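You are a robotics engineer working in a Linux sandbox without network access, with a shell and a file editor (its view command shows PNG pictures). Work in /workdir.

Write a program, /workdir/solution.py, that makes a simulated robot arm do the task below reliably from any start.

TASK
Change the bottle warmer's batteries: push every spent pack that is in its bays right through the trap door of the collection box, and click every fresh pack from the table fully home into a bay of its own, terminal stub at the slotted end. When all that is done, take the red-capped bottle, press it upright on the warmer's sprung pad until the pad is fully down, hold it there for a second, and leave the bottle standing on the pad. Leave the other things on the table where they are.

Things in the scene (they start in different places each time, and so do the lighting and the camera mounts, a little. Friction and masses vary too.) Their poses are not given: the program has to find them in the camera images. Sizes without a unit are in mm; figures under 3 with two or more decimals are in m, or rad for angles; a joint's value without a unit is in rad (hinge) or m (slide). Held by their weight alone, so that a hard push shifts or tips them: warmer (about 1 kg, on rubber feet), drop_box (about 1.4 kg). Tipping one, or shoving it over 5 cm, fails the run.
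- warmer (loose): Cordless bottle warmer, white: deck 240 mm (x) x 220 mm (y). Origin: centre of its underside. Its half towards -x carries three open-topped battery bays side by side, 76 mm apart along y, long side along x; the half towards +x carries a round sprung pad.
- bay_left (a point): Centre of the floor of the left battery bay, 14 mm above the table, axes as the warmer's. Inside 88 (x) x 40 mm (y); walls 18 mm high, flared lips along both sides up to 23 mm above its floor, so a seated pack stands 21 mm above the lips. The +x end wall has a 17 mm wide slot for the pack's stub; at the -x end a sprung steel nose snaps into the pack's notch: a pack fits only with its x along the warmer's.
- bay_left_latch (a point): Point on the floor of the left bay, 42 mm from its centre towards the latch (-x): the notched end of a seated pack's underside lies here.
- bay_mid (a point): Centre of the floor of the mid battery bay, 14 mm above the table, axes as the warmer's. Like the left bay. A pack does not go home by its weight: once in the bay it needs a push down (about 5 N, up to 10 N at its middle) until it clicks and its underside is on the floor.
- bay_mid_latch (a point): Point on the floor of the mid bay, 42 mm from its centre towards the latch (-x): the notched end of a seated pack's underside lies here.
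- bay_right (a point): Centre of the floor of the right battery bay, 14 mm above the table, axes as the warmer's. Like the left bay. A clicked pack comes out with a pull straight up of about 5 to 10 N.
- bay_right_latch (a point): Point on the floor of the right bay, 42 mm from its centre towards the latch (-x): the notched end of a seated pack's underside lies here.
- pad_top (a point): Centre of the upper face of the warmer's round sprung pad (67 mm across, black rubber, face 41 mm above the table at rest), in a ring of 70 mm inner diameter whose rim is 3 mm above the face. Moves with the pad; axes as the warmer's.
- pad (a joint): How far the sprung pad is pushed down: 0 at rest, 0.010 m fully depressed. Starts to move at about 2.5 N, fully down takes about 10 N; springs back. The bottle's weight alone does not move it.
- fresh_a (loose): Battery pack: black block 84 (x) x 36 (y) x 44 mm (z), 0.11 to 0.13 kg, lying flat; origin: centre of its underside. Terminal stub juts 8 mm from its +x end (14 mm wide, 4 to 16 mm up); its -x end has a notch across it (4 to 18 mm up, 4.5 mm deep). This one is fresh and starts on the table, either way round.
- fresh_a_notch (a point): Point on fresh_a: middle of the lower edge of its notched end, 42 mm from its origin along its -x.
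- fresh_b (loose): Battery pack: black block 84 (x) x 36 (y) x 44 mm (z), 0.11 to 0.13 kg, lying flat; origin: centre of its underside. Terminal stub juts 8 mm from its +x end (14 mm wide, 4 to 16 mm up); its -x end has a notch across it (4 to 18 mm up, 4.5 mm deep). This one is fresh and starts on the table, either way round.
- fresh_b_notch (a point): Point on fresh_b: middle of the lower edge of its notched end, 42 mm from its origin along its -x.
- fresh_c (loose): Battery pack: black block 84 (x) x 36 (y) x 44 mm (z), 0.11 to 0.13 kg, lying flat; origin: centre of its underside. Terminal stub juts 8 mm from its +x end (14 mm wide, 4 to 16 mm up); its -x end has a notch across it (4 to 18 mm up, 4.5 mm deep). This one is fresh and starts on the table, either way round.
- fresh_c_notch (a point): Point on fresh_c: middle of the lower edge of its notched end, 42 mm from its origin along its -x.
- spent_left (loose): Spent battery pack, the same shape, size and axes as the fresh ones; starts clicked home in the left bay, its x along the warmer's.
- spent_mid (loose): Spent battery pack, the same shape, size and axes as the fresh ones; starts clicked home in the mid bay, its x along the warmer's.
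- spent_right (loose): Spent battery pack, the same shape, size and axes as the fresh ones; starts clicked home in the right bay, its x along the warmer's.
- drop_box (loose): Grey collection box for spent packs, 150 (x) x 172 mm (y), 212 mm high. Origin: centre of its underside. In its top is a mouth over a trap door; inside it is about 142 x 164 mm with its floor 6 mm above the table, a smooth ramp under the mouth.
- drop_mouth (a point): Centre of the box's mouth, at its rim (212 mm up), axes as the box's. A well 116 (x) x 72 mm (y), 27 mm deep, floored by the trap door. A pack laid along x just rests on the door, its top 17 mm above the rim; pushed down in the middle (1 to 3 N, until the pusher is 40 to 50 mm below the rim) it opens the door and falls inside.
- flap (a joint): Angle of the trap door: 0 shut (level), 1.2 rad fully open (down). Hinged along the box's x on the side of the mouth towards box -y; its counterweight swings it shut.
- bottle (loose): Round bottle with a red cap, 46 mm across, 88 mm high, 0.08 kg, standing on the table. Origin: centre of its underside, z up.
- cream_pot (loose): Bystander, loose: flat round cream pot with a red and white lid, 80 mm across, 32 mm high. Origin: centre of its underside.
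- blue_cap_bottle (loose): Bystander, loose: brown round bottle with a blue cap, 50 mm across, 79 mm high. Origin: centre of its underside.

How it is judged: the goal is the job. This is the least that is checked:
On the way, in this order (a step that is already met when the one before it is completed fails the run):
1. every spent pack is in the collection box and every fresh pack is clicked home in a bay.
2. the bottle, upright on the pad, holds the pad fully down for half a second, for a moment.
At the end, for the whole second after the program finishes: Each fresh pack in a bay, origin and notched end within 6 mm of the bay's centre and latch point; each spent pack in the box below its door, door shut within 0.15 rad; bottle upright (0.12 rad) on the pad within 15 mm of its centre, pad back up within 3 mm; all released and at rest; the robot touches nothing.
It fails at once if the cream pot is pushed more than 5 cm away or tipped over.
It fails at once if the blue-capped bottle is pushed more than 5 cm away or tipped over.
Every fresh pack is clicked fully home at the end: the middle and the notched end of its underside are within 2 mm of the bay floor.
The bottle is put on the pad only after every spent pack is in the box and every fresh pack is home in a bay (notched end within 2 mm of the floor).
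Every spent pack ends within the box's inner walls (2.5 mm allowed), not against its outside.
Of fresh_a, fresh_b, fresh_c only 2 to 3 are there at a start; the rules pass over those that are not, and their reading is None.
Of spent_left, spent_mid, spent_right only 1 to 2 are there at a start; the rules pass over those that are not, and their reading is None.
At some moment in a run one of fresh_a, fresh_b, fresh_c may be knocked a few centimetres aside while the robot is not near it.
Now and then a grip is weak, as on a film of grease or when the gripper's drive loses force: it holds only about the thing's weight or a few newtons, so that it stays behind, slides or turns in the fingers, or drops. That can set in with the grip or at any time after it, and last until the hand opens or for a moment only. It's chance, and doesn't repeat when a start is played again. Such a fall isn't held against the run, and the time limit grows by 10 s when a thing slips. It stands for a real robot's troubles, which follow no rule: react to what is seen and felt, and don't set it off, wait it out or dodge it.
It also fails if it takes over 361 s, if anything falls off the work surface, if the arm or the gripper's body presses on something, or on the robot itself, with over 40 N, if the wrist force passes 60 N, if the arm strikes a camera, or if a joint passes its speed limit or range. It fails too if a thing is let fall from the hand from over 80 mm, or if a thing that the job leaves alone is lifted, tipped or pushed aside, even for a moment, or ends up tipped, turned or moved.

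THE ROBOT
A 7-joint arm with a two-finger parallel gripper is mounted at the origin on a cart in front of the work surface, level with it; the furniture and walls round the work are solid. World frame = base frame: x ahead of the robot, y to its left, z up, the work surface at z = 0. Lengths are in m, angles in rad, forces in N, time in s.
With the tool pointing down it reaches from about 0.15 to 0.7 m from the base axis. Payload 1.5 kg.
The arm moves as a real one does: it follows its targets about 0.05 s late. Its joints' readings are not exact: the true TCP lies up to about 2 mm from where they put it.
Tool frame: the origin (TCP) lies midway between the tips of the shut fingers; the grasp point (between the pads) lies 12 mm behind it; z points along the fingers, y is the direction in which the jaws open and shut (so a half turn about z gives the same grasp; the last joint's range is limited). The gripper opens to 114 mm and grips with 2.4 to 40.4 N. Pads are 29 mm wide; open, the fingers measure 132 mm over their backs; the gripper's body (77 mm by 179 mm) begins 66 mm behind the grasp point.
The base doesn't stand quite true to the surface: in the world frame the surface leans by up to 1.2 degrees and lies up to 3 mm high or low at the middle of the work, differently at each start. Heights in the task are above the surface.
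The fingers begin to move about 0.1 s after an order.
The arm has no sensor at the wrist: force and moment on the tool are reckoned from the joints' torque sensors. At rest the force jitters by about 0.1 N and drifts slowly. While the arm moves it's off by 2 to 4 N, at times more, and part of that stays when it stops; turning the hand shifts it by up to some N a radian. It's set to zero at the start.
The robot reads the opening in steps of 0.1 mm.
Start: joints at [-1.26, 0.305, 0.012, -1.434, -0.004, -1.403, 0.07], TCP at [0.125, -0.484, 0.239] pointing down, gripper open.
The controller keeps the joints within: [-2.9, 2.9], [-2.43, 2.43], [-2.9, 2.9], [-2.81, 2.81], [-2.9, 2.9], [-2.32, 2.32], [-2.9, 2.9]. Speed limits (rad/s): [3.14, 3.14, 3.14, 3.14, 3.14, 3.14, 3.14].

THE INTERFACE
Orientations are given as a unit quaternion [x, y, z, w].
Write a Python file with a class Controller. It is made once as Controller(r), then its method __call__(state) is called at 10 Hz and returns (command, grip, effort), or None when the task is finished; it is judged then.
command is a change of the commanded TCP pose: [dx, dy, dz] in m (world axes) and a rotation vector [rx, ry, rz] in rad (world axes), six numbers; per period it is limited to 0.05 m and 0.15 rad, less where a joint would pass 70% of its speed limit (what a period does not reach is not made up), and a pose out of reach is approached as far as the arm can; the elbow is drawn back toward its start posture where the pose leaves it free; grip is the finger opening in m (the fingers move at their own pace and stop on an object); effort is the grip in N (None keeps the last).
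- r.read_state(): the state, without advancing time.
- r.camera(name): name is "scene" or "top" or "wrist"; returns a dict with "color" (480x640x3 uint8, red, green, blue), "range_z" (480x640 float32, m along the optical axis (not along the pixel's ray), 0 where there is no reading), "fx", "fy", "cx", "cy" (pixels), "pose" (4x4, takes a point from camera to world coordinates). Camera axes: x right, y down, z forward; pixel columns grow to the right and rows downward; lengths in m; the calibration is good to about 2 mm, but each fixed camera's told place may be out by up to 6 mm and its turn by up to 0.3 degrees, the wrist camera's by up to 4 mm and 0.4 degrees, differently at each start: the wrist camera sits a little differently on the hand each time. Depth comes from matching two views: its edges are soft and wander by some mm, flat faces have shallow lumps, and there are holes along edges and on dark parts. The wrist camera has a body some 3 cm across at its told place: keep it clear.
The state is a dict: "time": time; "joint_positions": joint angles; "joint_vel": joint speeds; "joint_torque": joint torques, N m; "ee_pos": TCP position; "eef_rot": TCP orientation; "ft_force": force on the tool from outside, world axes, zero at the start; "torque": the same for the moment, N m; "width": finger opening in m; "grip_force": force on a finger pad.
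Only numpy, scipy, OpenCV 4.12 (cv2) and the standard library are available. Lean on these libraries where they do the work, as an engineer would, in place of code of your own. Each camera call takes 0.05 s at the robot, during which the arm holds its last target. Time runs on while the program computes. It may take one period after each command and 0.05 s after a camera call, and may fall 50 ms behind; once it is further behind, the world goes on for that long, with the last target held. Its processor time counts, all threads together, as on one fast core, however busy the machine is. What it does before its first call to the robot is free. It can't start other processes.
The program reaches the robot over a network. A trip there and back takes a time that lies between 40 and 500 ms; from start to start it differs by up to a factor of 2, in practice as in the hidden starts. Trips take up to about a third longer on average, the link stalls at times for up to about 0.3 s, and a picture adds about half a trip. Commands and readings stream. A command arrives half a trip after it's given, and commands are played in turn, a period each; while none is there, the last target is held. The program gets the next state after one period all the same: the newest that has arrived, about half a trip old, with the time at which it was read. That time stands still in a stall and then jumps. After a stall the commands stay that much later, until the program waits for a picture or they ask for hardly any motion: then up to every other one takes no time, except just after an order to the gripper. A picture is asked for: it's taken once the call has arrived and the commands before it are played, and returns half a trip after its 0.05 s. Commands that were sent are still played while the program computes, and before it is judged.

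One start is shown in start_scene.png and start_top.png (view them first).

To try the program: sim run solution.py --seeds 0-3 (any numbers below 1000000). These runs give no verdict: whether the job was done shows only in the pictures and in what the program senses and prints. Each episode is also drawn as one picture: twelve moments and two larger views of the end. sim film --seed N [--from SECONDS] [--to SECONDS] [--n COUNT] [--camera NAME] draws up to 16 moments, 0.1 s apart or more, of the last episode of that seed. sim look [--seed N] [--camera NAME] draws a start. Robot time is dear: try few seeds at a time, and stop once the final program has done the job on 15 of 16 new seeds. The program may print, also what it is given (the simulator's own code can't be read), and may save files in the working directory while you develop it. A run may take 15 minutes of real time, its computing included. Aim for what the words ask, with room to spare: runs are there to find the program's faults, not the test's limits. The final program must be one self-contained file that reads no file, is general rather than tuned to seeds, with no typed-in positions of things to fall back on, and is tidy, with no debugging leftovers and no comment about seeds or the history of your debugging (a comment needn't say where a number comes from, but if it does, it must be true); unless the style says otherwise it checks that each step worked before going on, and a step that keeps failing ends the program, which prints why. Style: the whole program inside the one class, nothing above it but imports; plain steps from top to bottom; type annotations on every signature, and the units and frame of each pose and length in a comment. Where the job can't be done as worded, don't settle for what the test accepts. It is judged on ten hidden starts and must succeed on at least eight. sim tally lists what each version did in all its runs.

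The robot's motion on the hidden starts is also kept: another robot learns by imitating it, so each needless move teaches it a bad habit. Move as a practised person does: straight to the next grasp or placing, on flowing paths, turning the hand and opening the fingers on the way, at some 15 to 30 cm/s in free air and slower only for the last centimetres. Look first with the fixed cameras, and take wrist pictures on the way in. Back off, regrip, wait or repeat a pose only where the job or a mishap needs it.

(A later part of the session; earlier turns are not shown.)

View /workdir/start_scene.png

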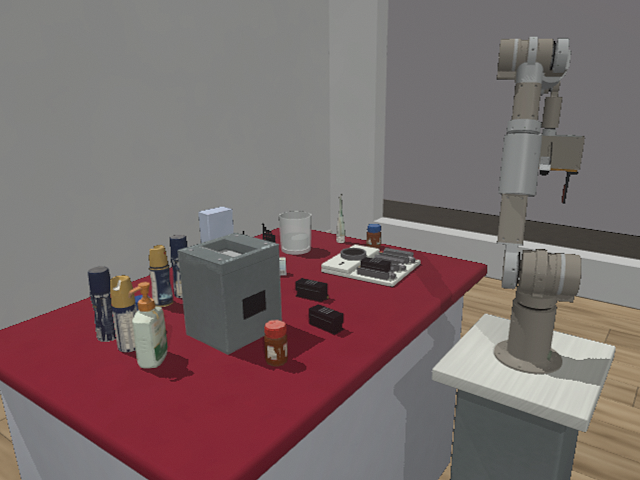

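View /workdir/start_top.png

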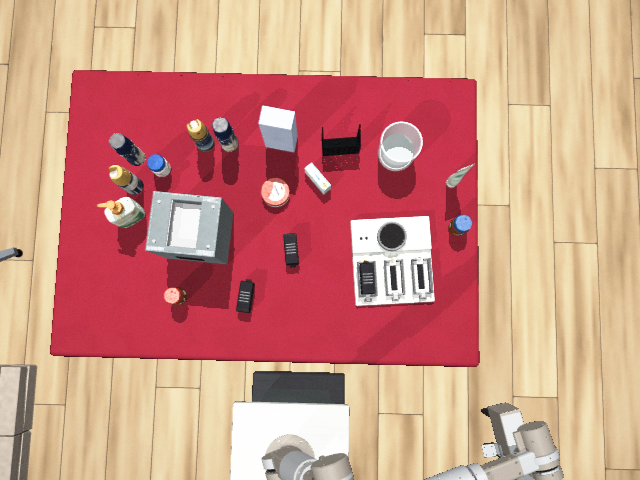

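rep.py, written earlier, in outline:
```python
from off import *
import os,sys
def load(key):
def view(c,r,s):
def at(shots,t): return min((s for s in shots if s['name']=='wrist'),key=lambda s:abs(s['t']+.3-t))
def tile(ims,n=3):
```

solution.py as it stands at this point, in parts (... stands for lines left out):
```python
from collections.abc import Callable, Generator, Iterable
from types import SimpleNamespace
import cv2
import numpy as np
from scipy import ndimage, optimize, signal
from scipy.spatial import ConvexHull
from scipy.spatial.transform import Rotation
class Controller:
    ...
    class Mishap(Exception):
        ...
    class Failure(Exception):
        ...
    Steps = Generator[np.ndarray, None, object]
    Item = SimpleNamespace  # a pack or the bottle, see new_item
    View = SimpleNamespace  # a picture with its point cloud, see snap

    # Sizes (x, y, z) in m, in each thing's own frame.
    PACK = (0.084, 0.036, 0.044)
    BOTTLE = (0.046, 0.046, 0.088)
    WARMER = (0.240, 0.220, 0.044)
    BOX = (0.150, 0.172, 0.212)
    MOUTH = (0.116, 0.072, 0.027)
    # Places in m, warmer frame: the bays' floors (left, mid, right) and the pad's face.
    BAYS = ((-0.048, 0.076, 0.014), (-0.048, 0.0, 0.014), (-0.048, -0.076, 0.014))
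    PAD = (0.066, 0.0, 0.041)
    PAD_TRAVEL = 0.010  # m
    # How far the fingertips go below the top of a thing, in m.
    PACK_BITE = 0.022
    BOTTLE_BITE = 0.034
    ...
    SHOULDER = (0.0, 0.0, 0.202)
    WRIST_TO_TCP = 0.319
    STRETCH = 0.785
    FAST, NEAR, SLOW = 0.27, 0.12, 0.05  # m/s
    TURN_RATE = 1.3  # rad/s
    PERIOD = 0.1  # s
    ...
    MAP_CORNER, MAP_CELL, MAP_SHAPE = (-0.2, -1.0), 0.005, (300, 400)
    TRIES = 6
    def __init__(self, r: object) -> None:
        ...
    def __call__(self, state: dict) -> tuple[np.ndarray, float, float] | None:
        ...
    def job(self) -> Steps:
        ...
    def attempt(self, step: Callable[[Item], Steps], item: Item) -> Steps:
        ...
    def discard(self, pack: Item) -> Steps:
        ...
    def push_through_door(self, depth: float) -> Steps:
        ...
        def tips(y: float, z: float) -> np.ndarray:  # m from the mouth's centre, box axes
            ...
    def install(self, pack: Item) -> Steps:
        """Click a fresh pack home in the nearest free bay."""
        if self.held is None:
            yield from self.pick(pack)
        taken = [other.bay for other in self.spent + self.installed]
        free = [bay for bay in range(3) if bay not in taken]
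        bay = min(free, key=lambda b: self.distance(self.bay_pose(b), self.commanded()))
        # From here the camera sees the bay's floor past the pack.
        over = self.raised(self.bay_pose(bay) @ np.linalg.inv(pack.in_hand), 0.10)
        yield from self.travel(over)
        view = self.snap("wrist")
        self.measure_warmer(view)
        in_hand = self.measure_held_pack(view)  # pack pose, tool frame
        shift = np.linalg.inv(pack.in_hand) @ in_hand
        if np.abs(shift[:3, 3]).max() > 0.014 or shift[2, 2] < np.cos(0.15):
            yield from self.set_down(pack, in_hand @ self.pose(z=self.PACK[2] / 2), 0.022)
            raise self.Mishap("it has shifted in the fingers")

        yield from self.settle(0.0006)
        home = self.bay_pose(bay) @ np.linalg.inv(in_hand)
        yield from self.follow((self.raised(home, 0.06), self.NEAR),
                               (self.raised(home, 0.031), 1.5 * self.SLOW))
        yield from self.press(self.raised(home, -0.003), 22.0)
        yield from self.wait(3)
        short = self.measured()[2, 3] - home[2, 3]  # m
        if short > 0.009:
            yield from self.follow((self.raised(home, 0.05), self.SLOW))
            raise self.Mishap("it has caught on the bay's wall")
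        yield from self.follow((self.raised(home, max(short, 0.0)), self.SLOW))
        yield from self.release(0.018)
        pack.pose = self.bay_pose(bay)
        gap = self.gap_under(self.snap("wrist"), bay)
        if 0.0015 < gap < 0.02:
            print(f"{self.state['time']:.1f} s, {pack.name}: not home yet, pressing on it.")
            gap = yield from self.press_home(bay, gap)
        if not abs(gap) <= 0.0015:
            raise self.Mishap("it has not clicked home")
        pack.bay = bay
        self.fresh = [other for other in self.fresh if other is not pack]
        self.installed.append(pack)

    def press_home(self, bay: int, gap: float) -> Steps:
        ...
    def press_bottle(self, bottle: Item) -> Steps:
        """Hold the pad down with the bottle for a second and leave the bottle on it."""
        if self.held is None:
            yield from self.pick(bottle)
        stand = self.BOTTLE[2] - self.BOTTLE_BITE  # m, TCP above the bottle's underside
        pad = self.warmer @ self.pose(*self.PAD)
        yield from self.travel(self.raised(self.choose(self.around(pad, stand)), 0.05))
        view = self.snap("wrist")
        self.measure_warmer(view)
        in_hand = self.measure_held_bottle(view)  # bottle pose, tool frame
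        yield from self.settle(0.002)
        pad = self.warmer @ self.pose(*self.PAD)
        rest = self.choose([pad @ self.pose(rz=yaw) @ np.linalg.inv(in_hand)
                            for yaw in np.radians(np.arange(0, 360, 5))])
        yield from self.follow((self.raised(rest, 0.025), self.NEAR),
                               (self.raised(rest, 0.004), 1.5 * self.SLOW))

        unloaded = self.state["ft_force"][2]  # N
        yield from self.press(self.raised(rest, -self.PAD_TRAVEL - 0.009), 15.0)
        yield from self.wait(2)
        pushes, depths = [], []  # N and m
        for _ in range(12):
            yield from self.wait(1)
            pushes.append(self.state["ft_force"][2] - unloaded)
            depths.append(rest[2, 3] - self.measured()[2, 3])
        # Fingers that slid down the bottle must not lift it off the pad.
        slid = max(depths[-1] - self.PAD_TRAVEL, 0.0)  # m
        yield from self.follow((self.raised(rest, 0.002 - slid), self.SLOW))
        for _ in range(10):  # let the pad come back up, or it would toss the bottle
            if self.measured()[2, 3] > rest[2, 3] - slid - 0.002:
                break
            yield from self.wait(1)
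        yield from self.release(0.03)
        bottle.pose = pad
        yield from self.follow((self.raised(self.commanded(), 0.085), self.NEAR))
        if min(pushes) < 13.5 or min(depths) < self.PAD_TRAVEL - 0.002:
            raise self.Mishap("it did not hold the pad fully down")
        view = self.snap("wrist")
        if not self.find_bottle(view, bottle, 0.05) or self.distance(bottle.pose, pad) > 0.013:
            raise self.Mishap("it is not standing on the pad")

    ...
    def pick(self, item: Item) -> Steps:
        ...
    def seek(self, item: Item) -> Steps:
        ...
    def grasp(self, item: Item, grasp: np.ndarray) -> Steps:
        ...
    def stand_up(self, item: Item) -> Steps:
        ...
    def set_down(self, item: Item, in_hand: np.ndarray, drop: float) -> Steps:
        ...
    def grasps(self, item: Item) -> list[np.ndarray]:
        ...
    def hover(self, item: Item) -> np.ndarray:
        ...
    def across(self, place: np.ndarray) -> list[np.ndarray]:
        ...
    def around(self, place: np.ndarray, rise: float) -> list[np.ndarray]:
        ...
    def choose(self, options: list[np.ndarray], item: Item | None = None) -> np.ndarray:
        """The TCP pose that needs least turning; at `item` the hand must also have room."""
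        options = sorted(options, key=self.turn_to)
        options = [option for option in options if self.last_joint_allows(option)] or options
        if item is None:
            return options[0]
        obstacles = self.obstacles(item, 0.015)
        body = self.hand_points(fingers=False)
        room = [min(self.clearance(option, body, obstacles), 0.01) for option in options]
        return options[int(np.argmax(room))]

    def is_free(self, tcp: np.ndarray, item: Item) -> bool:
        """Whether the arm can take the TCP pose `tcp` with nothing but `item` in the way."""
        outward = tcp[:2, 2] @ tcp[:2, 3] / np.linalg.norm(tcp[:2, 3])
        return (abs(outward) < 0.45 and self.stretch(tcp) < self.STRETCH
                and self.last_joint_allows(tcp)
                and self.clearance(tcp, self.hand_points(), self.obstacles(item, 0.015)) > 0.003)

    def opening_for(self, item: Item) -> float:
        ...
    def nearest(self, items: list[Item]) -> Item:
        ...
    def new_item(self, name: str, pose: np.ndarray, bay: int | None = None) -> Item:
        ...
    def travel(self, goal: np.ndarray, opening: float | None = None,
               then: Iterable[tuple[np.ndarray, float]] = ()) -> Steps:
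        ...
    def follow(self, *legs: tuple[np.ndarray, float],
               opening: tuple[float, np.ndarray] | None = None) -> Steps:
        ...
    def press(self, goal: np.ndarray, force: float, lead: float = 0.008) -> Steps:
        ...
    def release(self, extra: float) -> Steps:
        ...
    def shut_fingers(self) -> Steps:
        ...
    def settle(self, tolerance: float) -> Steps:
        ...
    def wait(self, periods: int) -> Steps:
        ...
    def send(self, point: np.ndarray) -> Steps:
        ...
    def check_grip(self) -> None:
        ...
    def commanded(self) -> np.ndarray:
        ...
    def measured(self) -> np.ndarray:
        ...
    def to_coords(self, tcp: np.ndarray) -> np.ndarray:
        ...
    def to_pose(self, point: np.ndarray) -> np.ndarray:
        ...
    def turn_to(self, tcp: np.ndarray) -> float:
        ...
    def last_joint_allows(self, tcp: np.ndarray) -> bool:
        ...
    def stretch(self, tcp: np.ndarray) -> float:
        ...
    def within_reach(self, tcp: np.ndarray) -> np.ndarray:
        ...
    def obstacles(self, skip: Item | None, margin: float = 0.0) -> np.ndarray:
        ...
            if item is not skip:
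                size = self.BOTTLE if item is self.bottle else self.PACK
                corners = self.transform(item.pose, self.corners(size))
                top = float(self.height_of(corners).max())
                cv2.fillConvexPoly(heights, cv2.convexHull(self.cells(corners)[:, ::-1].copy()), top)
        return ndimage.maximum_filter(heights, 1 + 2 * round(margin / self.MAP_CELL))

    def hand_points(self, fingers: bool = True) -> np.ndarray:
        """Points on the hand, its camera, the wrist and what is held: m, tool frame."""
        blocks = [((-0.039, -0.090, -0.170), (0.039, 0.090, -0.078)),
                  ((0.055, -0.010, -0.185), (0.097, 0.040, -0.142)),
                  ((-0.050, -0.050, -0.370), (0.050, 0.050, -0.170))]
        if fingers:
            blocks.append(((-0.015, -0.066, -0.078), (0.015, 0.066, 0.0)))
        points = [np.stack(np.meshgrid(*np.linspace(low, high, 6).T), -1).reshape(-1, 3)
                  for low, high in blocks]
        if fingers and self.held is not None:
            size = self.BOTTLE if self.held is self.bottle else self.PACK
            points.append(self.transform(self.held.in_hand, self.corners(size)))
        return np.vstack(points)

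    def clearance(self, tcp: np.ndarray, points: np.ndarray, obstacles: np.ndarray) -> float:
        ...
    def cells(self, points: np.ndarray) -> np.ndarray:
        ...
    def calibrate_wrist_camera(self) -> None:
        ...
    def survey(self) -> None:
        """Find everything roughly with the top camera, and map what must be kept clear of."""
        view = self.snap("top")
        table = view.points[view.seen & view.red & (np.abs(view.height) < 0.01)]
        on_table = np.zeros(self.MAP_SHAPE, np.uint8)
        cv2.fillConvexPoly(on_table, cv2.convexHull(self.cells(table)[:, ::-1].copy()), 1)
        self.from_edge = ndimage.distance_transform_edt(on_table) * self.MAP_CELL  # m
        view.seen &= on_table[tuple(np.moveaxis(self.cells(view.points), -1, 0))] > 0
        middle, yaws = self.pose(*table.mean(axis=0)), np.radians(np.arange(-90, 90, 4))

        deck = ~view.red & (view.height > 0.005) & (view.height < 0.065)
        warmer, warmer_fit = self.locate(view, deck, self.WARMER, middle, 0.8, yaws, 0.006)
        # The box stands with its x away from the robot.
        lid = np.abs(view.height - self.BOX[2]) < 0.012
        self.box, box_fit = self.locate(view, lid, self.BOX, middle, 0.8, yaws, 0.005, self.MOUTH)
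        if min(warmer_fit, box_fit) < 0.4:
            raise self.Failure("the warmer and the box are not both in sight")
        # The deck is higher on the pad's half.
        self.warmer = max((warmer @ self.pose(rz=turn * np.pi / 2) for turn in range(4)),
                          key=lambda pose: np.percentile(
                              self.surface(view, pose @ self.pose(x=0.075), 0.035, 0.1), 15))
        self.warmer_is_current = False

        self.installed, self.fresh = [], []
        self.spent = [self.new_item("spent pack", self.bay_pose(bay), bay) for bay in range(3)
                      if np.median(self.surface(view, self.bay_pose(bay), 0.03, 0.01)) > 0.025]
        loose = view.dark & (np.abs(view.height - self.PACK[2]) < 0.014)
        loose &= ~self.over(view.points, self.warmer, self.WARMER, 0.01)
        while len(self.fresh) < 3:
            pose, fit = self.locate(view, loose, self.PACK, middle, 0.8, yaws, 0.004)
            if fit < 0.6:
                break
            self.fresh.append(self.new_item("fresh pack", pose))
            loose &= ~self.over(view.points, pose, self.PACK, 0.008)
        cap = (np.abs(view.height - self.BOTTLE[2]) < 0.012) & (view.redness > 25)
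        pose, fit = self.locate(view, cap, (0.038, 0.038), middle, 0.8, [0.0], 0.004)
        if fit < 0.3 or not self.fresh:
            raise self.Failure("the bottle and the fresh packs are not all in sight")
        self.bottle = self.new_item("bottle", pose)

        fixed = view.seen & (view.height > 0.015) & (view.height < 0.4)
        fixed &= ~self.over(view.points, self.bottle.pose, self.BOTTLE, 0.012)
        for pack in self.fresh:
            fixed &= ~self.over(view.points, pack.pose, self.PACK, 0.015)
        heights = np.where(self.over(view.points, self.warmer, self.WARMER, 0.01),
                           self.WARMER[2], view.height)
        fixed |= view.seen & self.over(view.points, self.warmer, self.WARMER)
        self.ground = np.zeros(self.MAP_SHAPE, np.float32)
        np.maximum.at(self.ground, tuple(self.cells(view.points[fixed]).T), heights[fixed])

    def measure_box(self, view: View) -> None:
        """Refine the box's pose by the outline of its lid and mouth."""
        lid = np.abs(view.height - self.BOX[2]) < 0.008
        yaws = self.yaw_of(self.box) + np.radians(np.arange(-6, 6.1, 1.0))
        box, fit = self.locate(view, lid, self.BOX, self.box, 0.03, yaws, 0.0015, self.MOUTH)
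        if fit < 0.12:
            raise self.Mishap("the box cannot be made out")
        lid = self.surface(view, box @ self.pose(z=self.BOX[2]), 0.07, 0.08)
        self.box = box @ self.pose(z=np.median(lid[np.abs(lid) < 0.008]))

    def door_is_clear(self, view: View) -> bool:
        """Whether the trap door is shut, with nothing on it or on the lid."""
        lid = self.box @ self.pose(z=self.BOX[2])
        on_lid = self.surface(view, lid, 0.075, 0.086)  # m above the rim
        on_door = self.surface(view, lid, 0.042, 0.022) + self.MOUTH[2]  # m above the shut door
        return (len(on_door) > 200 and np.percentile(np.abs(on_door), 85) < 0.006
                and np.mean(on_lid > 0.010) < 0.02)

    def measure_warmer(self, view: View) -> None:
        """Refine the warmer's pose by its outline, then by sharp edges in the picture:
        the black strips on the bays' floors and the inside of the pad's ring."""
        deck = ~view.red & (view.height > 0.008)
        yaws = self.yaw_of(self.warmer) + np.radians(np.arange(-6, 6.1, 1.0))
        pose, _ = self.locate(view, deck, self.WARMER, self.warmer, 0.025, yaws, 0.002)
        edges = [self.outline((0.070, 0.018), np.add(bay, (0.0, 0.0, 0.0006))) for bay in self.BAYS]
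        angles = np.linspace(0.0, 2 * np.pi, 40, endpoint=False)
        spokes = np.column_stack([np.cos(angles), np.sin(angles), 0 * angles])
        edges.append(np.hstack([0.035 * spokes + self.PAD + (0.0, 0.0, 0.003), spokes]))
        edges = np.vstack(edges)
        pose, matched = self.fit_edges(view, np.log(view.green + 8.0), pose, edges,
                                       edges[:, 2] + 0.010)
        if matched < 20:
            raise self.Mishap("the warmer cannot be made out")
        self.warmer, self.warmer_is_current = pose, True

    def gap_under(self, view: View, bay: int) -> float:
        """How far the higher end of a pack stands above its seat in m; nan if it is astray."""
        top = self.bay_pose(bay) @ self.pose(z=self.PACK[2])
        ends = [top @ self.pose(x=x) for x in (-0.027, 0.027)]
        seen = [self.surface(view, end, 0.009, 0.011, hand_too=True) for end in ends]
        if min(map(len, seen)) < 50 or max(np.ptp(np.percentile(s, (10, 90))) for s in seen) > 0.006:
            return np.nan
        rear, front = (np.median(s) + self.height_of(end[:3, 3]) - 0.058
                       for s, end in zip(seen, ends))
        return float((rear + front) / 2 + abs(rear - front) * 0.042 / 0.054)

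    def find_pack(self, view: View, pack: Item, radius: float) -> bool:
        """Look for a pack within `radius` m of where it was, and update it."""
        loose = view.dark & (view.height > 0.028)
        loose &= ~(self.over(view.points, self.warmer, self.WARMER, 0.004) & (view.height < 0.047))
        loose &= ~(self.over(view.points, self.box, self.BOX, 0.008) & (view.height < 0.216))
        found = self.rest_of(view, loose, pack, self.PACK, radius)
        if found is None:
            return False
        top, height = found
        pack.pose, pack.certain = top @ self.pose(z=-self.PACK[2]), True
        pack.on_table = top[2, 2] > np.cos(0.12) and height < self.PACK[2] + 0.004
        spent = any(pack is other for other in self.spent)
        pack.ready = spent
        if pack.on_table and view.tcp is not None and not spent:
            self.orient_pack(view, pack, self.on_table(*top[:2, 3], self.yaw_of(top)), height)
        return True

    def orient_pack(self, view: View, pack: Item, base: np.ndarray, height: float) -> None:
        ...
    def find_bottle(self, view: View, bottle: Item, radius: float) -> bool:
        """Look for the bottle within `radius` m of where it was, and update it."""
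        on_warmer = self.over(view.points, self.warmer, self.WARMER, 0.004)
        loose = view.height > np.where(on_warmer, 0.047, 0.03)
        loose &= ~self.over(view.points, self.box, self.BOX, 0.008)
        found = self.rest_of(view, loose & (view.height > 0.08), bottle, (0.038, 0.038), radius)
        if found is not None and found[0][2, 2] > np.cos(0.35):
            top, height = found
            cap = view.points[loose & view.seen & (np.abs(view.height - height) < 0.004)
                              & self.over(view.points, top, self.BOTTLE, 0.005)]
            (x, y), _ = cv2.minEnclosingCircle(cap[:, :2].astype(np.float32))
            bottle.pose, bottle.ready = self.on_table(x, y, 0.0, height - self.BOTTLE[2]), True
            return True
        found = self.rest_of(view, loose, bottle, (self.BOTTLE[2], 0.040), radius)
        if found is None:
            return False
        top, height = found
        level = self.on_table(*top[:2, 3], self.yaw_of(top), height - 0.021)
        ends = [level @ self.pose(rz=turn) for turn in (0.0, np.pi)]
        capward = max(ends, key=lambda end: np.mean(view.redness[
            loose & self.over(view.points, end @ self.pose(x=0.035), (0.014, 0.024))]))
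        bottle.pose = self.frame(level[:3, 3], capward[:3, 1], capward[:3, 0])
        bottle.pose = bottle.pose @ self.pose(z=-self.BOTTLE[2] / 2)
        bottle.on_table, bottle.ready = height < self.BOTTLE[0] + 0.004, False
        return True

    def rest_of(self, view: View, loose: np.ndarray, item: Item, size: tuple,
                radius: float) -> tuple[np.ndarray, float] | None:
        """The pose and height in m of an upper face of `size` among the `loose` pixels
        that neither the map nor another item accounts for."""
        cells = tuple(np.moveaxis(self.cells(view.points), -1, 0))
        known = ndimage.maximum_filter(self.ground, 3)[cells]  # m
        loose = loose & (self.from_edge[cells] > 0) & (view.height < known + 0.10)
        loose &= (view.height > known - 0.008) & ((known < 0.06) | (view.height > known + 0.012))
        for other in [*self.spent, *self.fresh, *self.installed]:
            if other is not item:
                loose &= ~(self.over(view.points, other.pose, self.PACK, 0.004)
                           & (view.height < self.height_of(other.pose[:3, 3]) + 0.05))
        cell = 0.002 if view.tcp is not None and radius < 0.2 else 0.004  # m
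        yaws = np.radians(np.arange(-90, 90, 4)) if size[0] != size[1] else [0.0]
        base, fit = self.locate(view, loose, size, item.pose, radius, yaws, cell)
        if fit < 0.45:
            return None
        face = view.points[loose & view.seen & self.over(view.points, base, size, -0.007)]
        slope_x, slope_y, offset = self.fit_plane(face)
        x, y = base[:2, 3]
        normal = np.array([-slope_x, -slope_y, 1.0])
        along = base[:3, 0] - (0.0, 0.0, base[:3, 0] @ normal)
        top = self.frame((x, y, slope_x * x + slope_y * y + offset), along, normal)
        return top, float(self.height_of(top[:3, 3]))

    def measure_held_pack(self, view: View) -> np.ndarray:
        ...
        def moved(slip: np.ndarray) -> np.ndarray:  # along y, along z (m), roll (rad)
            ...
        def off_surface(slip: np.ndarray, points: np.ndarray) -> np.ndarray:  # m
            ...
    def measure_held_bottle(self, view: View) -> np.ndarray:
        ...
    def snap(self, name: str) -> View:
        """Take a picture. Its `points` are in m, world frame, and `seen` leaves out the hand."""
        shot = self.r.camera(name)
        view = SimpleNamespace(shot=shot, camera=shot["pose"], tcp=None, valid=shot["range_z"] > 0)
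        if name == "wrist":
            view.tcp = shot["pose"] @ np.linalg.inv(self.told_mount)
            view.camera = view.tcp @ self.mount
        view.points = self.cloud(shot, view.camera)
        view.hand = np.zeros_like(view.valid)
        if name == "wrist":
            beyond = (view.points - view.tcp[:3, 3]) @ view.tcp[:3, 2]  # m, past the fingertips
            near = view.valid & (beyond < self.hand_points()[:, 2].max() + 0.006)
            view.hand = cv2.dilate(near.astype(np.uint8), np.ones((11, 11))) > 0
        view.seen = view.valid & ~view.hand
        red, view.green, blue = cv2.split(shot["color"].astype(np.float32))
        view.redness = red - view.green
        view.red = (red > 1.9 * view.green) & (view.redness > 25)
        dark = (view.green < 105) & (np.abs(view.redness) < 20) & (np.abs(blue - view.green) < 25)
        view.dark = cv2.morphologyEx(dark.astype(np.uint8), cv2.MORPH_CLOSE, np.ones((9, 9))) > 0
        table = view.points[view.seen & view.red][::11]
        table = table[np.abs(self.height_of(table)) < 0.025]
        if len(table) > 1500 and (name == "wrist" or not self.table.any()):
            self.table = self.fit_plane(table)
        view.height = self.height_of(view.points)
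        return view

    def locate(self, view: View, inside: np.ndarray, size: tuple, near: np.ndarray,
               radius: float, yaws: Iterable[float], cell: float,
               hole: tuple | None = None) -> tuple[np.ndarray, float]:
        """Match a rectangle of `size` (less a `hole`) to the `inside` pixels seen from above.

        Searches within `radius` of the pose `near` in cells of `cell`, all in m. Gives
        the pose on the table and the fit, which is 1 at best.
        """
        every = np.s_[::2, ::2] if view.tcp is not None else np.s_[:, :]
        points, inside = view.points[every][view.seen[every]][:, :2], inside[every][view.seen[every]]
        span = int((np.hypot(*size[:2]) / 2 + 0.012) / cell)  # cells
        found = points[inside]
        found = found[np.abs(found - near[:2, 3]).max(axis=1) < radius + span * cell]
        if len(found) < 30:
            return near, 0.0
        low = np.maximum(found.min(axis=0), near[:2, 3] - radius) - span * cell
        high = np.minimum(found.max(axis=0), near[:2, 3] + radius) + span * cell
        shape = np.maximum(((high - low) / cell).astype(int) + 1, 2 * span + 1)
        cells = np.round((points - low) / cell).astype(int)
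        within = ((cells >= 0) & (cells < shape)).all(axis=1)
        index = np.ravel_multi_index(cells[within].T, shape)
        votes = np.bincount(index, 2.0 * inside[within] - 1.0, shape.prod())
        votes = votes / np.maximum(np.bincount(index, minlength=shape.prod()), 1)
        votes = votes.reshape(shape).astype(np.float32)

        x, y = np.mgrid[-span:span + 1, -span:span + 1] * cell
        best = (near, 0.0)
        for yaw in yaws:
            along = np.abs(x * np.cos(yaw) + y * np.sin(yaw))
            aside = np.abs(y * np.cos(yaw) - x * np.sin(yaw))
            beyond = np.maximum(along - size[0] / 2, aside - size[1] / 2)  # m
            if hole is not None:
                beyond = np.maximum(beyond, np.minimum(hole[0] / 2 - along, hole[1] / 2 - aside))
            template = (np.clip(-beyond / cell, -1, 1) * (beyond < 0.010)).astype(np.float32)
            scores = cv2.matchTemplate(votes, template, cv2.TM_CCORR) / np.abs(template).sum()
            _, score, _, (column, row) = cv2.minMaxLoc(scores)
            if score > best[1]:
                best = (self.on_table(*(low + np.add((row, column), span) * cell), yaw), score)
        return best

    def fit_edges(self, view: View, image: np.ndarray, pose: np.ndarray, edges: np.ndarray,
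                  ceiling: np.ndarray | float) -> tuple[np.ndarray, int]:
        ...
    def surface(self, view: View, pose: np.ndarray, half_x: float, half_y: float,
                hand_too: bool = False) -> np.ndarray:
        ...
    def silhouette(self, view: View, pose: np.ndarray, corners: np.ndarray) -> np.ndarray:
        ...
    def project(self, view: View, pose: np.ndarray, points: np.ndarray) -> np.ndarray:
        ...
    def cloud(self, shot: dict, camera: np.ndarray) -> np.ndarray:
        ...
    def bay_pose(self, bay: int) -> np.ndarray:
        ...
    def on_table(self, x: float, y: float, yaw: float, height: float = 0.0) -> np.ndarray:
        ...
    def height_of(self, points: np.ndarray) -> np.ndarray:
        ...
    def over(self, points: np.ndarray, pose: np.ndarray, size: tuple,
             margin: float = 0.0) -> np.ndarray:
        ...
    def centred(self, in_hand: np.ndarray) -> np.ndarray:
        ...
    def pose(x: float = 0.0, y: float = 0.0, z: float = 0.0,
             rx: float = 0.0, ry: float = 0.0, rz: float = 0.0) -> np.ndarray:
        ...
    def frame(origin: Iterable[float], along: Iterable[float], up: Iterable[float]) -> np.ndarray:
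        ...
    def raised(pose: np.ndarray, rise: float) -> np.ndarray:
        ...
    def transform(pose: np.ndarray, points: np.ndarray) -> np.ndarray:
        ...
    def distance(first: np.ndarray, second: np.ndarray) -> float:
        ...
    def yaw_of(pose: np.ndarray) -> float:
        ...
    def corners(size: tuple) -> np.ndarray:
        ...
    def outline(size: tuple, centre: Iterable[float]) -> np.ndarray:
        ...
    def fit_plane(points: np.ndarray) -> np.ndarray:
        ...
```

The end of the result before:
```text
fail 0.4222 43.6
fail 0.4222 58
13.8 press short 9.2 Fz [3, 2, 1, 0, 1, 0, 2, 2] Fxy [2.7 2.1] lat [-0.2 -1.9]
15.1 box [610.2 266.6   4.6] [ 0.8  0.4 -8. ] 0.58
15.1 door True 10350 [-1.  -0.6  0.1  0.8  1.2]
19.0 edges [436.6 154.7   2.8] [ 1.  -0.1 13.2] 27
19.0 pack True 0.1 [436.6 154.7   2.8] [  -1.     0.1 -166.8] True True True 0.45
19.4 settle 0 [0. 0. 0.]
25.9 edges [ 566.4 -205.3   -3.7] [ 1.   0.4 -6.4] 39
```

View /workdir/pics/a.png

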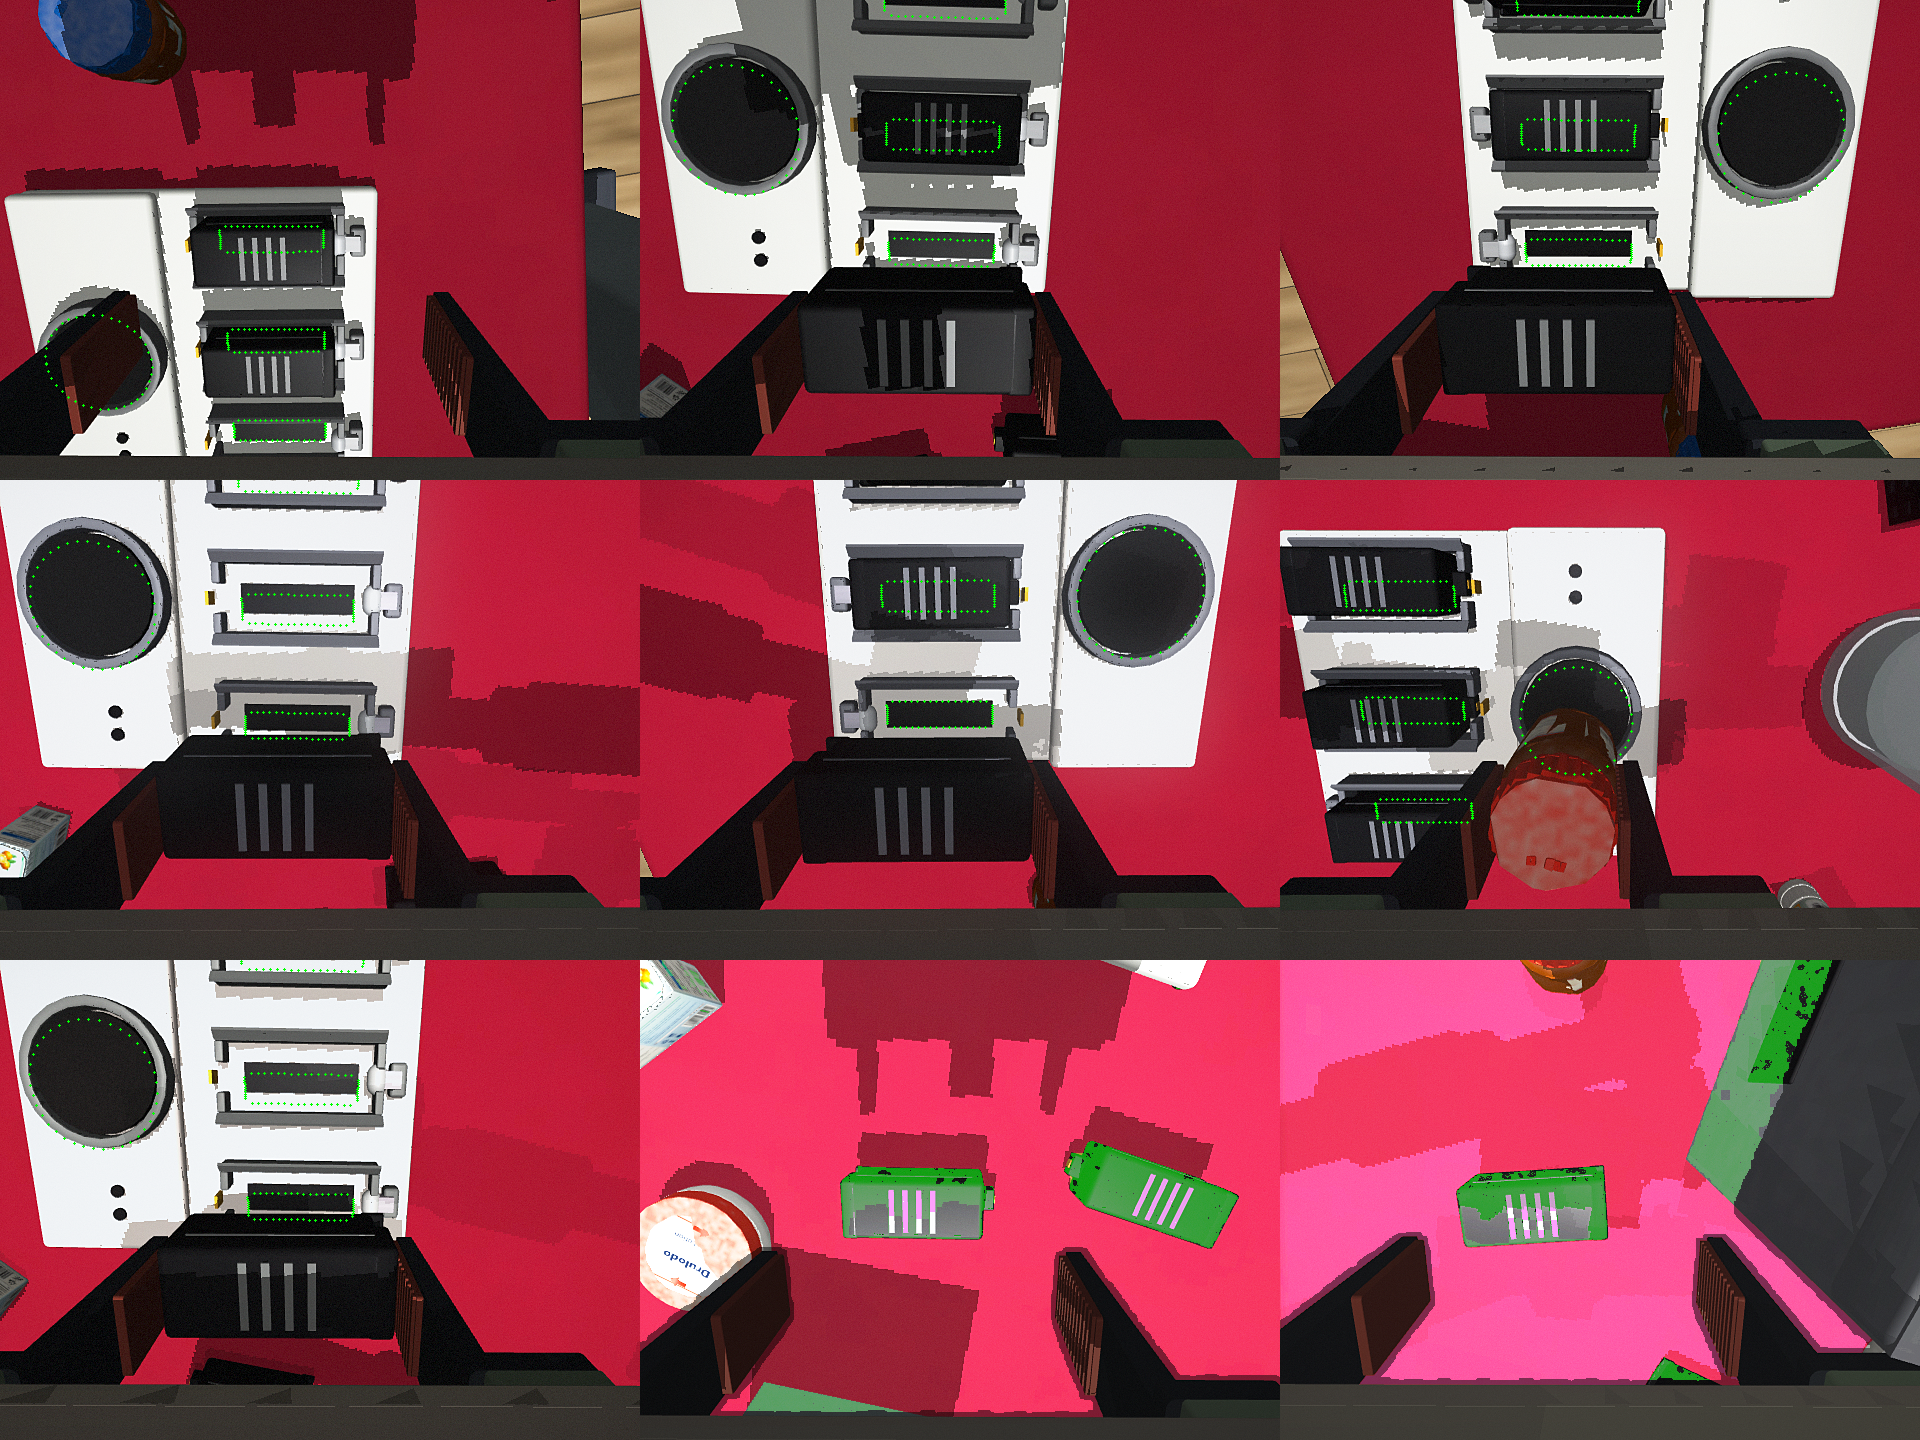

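```bash
cd /workdir; cat > ed.py <<'E'
s=open('solution.py').read()
def rep(a,b,n=1):
    global s
    assert s.count(a)>=1,a
    if n==1: assert s.count(a)==1,a
    s=s.replace(a,b)
def between(a,b): 
    i=s.index(a); return s[i:s.index(b,i)]
def save(): open('solution.py','w').write(s)
E
cat > e1.py <<'E'
exec(open('ed.py').read())
rep('''        """Match a rectangle of `size` (less a `hole`) to the `inside` pixels seen from above.

        Searches within `radius` of the pose `near` in cells of `cell`, all in m. Gives
        the pose on the table and the fit, which is 1 at best.
        """
''','''        """Match a block of `size` (less a `hole`) to the `inside` pixels, seen from above.

        Searches within `radius` of the pose `near` in cells of `cell`, all in m. Gives
        the pose on the table and the fit, which is 1 at best.
        """
''')
rep('''        points, inside = view.points[every][view.seen[every]][:, :2], inside[every][view.seen[every]]
''','''        points, inside = (array[every][view.seen[every]] for array in (view.points, inside))
        # A ray that ends below the block's top shows free space where it passes that height.
        eye, heights = view.camera[:3, 3], self.height_of(points)
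        back = np.maximum(size[2] - heights, 0.0) / (self.height_of(eye) - heights) * ~inside
        points = points[:, :2] + back[:, None] * (eye[:2] - points[:, :2])
''')
rep('''    WARMER = (0.240, 0.220, 0.044)
''','''    WARMER = (0.240, 0.220, 0.014)  # the deck's lower half
    WARMER_TOP = 0.044
    CAP = (0.038, 0.038, 0.085)  # stands for the bottle when it is matched from above
''')
rep("self.WARMER[2], view.height)","self.WARMER_TOP, view.height)")
rep("(0.038, 0.038), ","self.CAP, ",0)
rep("(self.BOTTLE[2], 0.040)","(self.BOTTLE[2], 0.040, 0.028)")
rep(between("    def measure_warmer(","    def gap_under("),'''    def measure_warmer(self, view: View) -> bool:
        """Refine the warmer's pose by its outline, then by sharp edges in the picture: the
        black strips on the bays' floors and the inside of the pad's ring. True if they fit."""
        deck = ~view.red & (view.height > 0.008)
        yaws = self.yaw_of(self.warmer) + np.radians(np.arange(-6, 6.1, 1.0))
        rough, fit = self.locate(view, deck, self.WARMER, self.warmer, 0.03, yaws, 0.002)
        if fit < 0.2:
            raise self.Mishap("the warmer cannot be made out")
        edges = [self.outline((0.070, 0.018), np.add(bay, (0.0, 0.0, 0.0006))) for bay in self.BAYS]
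        angles = np.linspace(0.0, 2 * np.pi, 40, endpoint=False)
        spokes = np.column_stack([np.cos(angles), np.sin(angles), 0 * angles])
        edges.append(np.hstack([0.035 * spokes + self.PAD + (0.0, 0.0, 0.003), spokes]))
        edges, image = np.vstack(edges), np.log(view.green + 8.0)
        before = self.on_table(*self.warmer[:2, 3], self.yaw_of(self.warmer))
        fine, matched = max((self.fit_edges(view, image, guess, edges, edges[:, 2] + 0.010)
                             for guess in (rough, before)), key=lambda result: result[1])
        self.warmer_is_current = matched >= 35
        self.warmer = fine if self.warmer_is_current else rough
        return self.warmer_is_current

''')
rep('''        self.measure_warmer(view)
        in_hand = self.measure_held_pack(view)  # pack pose, tool frame
        shift''','''        if not self.measure_warmer(view):
            raise self.Mishap("the bay cannot be made out")
        in_hand = self.measure_held_pack(view)  # pack pose, tool frame
        shift''')
rep(between("        loose = view.dark & (view.height > 0.028)","        if found is None:"),'''        loose = ~view.red & (view.height > 0.028)
        loose &= ~self.over(view.points, self.bottle.pose, self.BOTTLE, 0.015)
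        found = self.rest_of(view, loose, pack, self.PACK, radius)
''')
rep(between("        on_warmer = self.over(view.points, self.warmer, self.WARMER, 0.004)\n        loose = view.height","        found = self.rest_of(view, loose & ("),'''        loose = view.height > 0.028
''')
rep(between("        cells = tuple(np.moveaxis(self.cells(view.points), -1, 0))\n        known","        for other in [*self.spent, *self.fresh, *self.installed]:"),'''        cells = tuple(np.moveaxis(self.cells(view.points), -1, 0))
        known = ndimage.maximum_filter(self.ground, 5)[cells]  # m
        lowest = np.where(known > 0.0, known + 0.012, 0.0)  # m
        lowest[self.over(view.points, self.warmer, self.WARMER, 0.03)] = 0.0
        lowest[self.over(view.points, self.warmer, self.WARMER, 0.004)] = self.WARMER_TOP + 0.003
        lowest[self.over(view.points, self.box, self.BOX, 0.008)] = self.BOX[2] + 0.005
        loose = loose & (self.from_edge[cells] > 0) & (view.height > lowest)
        loose &= view.height < known + 0.10
''')
rep("""        if fit < 0.45:
            return None""","""        if fit < 0.55:
            return None""")
rep('''        loose = view.dark & (np.abs(''','''        dark = ((view.green < 120) & (np.abs(view.redness) < 20)).astype(np.uint8)
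        dark = cv2.morphologyEx(dark, cv2.MORPH_CLOSE, np.ones((5, 5))) > 0
        loose = dark & (np.abs(''')
rep(between("        dark = (view.green < 105)","        table = view.points[view.seen & view.red][::11]"),"")
rep("red, view.green, blue = ","red, view.green, _ = ")
rep("if fit < 0.12:","if fit < 0.3:")
# hand points
rep("def hand_points(self, fingers: bool = True)","def hand_points(self, fingers: bool = True, load: bool = True)")
rep("        if fingers and self.held is not None:","        if load and self.held is not None:")
rep("self.hand_points(fingers=False)","self.hand_points(fingers=False, load=False)")
rep('''                and self.clearance(tcp, self.hand_points(), self.obstacles(item, 0.015)) > 0.003)''','''                and self.clearance(tcp, self.hand_points(load=False),
                                   self.obstacles(item, 0.015)) > 0.003)''')
rep("0.0015 < gap","0.002 < gap");rep("abs(gap) <= 0.0015","abs(gap) <= 0.002")
save()
E
python3 e1.py; cat > rep2.py <<'E'
from rep import *
keys=sys.argv[1:] or [f[9:-4] for f in sorted(glob.glob('data/run_*.pkl'))]
for key in keys:
    c,r,shots,d=load(key);print(key,len(c.fresh),[p.bay for p in c.spent])
    res=[]
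    for n in('locate','fit_edges'):
        def mk(o):
            def w(*a):
                x=o(*a);res.append(x);return x
            return w
        setattr(c,n,mk(getattr(c,n)))
    for s in shots[1:]:
        if s['name']!='wrist':continue
        V=view(c,r,s);del res[:];p=V.tcp[:3,3]
        if c.distance(V.tcp,c.warmer)<.13 and p[2]>.09:
            ok=c.measure_warmer(V);e=np.linalg.inv(c.warmer)@res[0][0];print('  W %.1f'%s['t'],s['held'],ok,f(c.warmer),'rough',e[:2,3]*1e3,[round(x[1],2) for x in res])
        elif c.distance(V.tcp,c.warmer)<.13:
            b=min(range(3),key=lambda b:c.distance(c.bay_pose(b),V.tcp));top=c.bay_pose(b)@c.pose(z=.044)
            print('  gap',s['t'],c.gap_under(V,b),[(len(z),np.percentile(z,(10,50,90))*1e3) for z in(c.surface(V,top@c.pose(x=x),.009,.011,True) for x in(-.027,.027))])
        elif c.distance(V.tcp,c.box)<.05: c.measure_box(V);print('  B',f(c.box),round(res[0][1],2))
        elif not s['held']:
            it=min(c.fresh+[c.bottle],key=lambda i:c.distance(i.pose,V.tcp))
            ok=(c.find_bottle if it is c.bottle else c.find_pack)(V,it,.1);print('  ',it.name,ok,f(it.pose),it.certain,[round(x[1],2) for x in res])
E
python3 rep2.py
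```

```text
0.3695 3 [0, 2]
  W 2.7 False True [ 534.03 -258.71   -4.17] rpy[ 0.48 -1.15  1.88] rough [-0.01 -1.54] [0.55, 57, 24]
  B [608.16 271.08   0.12] rpy[ 0.43 -1.08 -6.  ] 0.59
  B [606.65 266.58   0.03] rpy[ 0.41 -1.09 -5.  ] 0.75
   fresh pack True [437.36 145.33  -4.19] rpy[ 0.47 -1.07 -8.04] True [0.93, 33]
  W 21.8 True True [ 533.15 -258.78   -4.51] rpy[ 0.49 -1.14  1.67] rough [ 2.83 -2.01] [0.59, 128, 127]
  gap 25.9667 0.0004058950345606104 [(2668, array([-0.15,  0.57,  1.31])), (2703, array([-0.11,  0.6 ,  1.32]))]
  B [606.65 268.08   0.06] rpy[ 0.41 -1.09 -5.  ] 0.58
  B [606.65 263.58   0.02] rpy[ 0.41 -1.09 -5.  ] 0.75
   fresh pack True [574.35  24.72  -2.07] rpy[  -0.1     1.15 -161.73] True [0.95, 29]
  W 45.5 True True [ 527.91 -259.82   -4.89] rpy[ 0.26 -0.8   2.75] rough [3.28 0.89] [0.43, 96, 96]
  gap 50.175 0.00042876833794856486 [(2576, array([-0.16,  0.58,  1.34])), (2594, array([-0.18,  0.59,  1.3 ]))]
   bottle True [408.01 324.37  -3.16] rpy[ 0.14 -0.83  0.  ] True [0.89]
  W 60.0 True True [ 527.92 -259.64   -4.21] rpy[ 0.31 -0.83  2.55] rough [2.07 1.73] [0.61, 35, 35]
  W 66.1 False False [ 527.94 -259.63   -4.19] rpy[ 0.29 -0.81  2.55] rough [-0.  0.] [0.72, 33, 33]
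0.3780 2 [2]
  W 3.0 False True [ 569.34 -214.16   -3.72] rpy[ 1.01  0.33 -5.05] rough [-0.8  -0.39] [0.51, 60, 61]
  B [610.17 265.11   4.65] rpy[ 0.82  0.39 -8.  ] 0.6
  B [610.17 265.11   4.6 ] rpy[ 0.84  0.38 -8.  ] 0.72
   fresh pack True [436.74 154.74   2.83] rpy[  -0.97    0.06 -166.77] True [0.95, 28]
  W 25.9 True True [ 565.59 -211.87   -3.8 ] rpy[ 1.04  0.37 -6.33] rough [1.33 3.89] [0.63, 125, 125]
  W 30.5 True True [ 565.47 -212.13   -3.71] rpy[ 0.98  0.38 -6.29] rough [0.38 4.86] [0.63, 140, 140]
  gap 34.325 nan [(4053, array([-0.51,  0.46, 88.27])), (2852, array([-0.64,  0.17,  1.18]))]
  W 36.0 False True [ 565.03 -211.38   -3.75] rpy[ 0.97  0.36 -6.36] rough [1.01 1.05] [0.62, 80, 80]
0.3812 3 [1, 2]
  W 2.7 False True [ 541.57 -254.45   -3.99] rpy[ 0.86  0.3  -9.69] rough [ 1.31 -2.5 ] [0.61, 45, 45]
  B [631.12 283.24   4.1 ] rpy[ 0.68  0.28 -7.  ] 0.55
  B [631.12 283.24   4.11] rpy[ 0.69  0.28 -7.  ] 0.75
   fresh pack True [436.37 147.2    1.4 ] rpy[  0.69   0.35 -13.79] True [0.96, 34]
  W 21.5 True True [ 536.88 -251.77   -3.96] rpy[  0.82   0.35 -11.15] rough [1.59 5.75] [0.66, 103, 103]
  gap 26.0083 0.00036287909288412127 [(2980, array([-0.38,  0.36,  1.13])), (2802, array([-0.35,  0.37,  1.14]))]
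  B [631.12 284.74   4.14] rpy[ 0.68  0.29 -8.  ] 0.58
  B [629.62 278.74   4.06] rpy[ 0.7   0.29 -8.  ] 0.76
   fresh pack True [587.11  24.47   0.27] rpy[  -0.76   -0.12 -174.41] True [0.96, 28]
  W 42.4 False True [ 535.44 -247.37   -3.25] rpy[  0.67   0.24 -11.1 ] rough [ 0.69 -0.79] [0.7, 115, 115]
   fresh pack True [587.21  24.62   0.28] rpy[  -0.77   -0.13 -174.76] True [0.96, 32]
  W 46.5 False True [ 534.41 -247.95   -4.02] rpy[  0.79   0.34 -11.14] rough [1.21 1.93] [0.68, 100, 100]
   fresh pack True [587.11  24.63   0.3 ] rpy[  -0.75   -0.13 -174.88] True [0.95, 28]
  W 53.9 True True [ 535.8  -247.68   -3.59] rpy[  0.87  -0.04 -11.09] rough [4.2  0.21] [0.64, 87, 87]
  gap 58.2167 0.0003903016254044465 [(2533, array([-0.29,  0.44,  1.21])), (2629, array([-0.3 ,  0.43,  1.2 ]))]
   fresh pack True [418.56  37.77  -0.13] rpy[  0.82  -0.02 -12.91] True [0.98, 33]
  W 65.0 True True [ 536.33 -247.33   -3.37] rpy[  0.94  -0.06 -11.17] rough [ 2.29 -3.98] [0.67, 87, 87]
  W 69.8 True True [ 536.34 -247.34   -3.37] rpy[  0.93  -0.06 -11.11] rough [ 2.02 -4.78] [0.66, 84, 23]
  W 70.8 True True [ 536.36 -247.35   -3.37] rpy[  0.93  -0.05 -11.17] rough [ 2.   -4.76] [0.66, 86, 28]
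  W 75.2 True True [ 536.33 -247.37   -3.33] rpy[  0.94  -0.06 -11.18] rough [ 2.28 -4.65] [0.66, 86, 19]
  W 79.6 True True [ 536.33 -247.34   -3.33] rpy[  0.94  -0.06 -11.16] rough [ 1.99 -5.04] [0.66, 86, 24]
  W 80.5 True True [ 536.33 -247.39   -3.34] rpy[  0.95  -0.06 -11.15] rough [ 1.98 -4.99] [0.66, 86, 16]
0.4016 2 [2]
  W 3.1 False True [ 561.36 -256.75    0.95] rpy[  0.75   0.02 -10.87] rough [ 0.09 -0.62] [0.62, 90, 91]
  W 7.6 False True [ 561.31 -256.81    0.87] rpy[  0.74   0.02 -11.04] rough [ 0.42 -1.89] [0.54, 66, 65]
  B [640.85 292.89   6.33] rpy[ 0.62 -0.14  4.  ] 0.57
  B [640.85 289.9    6.3 ] rpy[ 0.62 -0.13  4.  ] 0.76
   fresh pack True [445.84 131.06   4.81] rpy[ -0.58  -0.04 167.16] True [0.94, 25]
  W 27.6 True True [ 555.76 -253.58    0.28] rpy[  0.55   0.66 -12.51] rough [3.34 1.6 ] [0.44, 100, 100]
  gap 31.6583 0.0001939263087643568 [(2594, array([-0.82, -0.1 ,  0.66])), (2399, array([-0.84, -0.1 ,  0.65]))]
   fresh pack True [448.1    8.35   3.69] rpy[ 0.59  0.56 -3.25] True [0.96, 28]
  W 38.0 True True [ 554.01 -252.65    0.24] rpy[  0.62   0.64 -12.11] rough [ 3.86 -0.12] [0.65, 83, 83]
  gap 42.1333 0.00015642147836528406 [(2642, array([-0.87, -0.15,  0.6 ])), (2606, array([-0.87, -0.14,  0.64]))]
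   bottle True [417.22 332.29   7.4 ] rpy[0.52 0.48 0.  ] True [0.88]
  W 51.6 True True [ 554.69 -253.05    1.27] rpy[  0.61   0.66 -12.48] rough [1.21 0.68] [0.61, 40, 39]
  W 57.6 False True [ 554.35 -253.34    1.4 ] rpy[  0.6    0.66 -12.46] rough [0.25 0.36] [0.71, 38, 38]
0.4222 3 [2]
  W 2.9 False True [ 576.55 -236.3     2.45] rpy[-0.16  0.74 -9.41] rough [-0.34 -2.71] [0.54, 60, 60]
  B [635.17 270.19   0.3 ] rpy[-0.27  0.76 -5.  ] 0.57
  B [635.19 270.19   0.29] rpy[-0.27  0.77 -5.  ] 0.75
   fresh pack True [437.12 150.41   2.54] rpy[-0.18  0.78 -0.79] True [0.91, 32]
  W 21.8 True True [ 573.88 -236.1     2.11] rpy[ -0.2    0.76 -10.17] rough [1.6  6.19] [0.64, 129, 128]
  gap 25.3583 0.0007592384471596527 [(2562, array([0.61, 1.37, 2.11])), (2543, array([0.55, 1.3 , 2.13]))]
   fresh pack True [456.5    0.08   2.83] rpy[  0.19  -0.78 174.47] True [0.95, 25]
  W 33.3 True True [ 574.66 -234.89    2.13] rpy[ -0.42   0.89 -10.79] rough [3.72 1.61] [0.65, 75, 75]
  gap 36.9083 0.0007340036967028255 [(2409, array([0.72, 1.43, 2.22])), (2502, array([0.67, 1.39, 2.19]))]
   fresh pack True [586.65  28.82   1.48] rpy[-0.24  0.96  4.51] True [0.94, 31]
  W 43.6 True True [ 574.78 -234.38    2.18] rpy[ -0.35   0.86 -10.89] rough [ 1.12 -6.41] [0.66, 71, 72]
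  W 44.5 True True [ 574.83 -234.43    2.22] rpy[ -0.34   0.87 -10.89] rough [ 1.05 -6.38] [0.65, 73, 74]
  gap 48.3417 0.0008139152988694299 [(2581, array([0.68, 1.44, 2.17])), (2463, array([0.64, 1.37, 2.12]))]
   bottle True [425.94 308.54   2.98] rpy[-0.4   0.91  0.  ] True [0.89]
  W 58.0 True False [ 575.54 -233.89    2.69] rpy[ -0.38   0.88 -10.88] rough [-0.  0.] [0.62, 16, 18]
  W 59.0 True False [ 575.54 -233.89    2.68] rpy[ -0.39   0.88 -10.88] rough [ 0. -0.] [0.62, 17, 18]
  W 59.9 True False [ 575.54 -233.89    2.7 ] rpy[ -0.38   0.88 -10.88] rough [0. 0.] [0.62, 17, 17]
  W 60.8 True False [ 575.54 -233.89    2.69] rpy[ -0.38   0.88 -10.88] rough [-0.  0.] [0.61, 19, 17]
  W 61.8 True False [ 575.54 -233.89    2.71] rpy[ -0.39   0.89 -10.88] rough [0. 0.] [0.62, 16, 18]
  W 62.7 True False [ 575.54 -233.89    2.69] rpy[ -0.37   0.88 -10.88] rough [0. 0.] [0.62, 17, 17]
```

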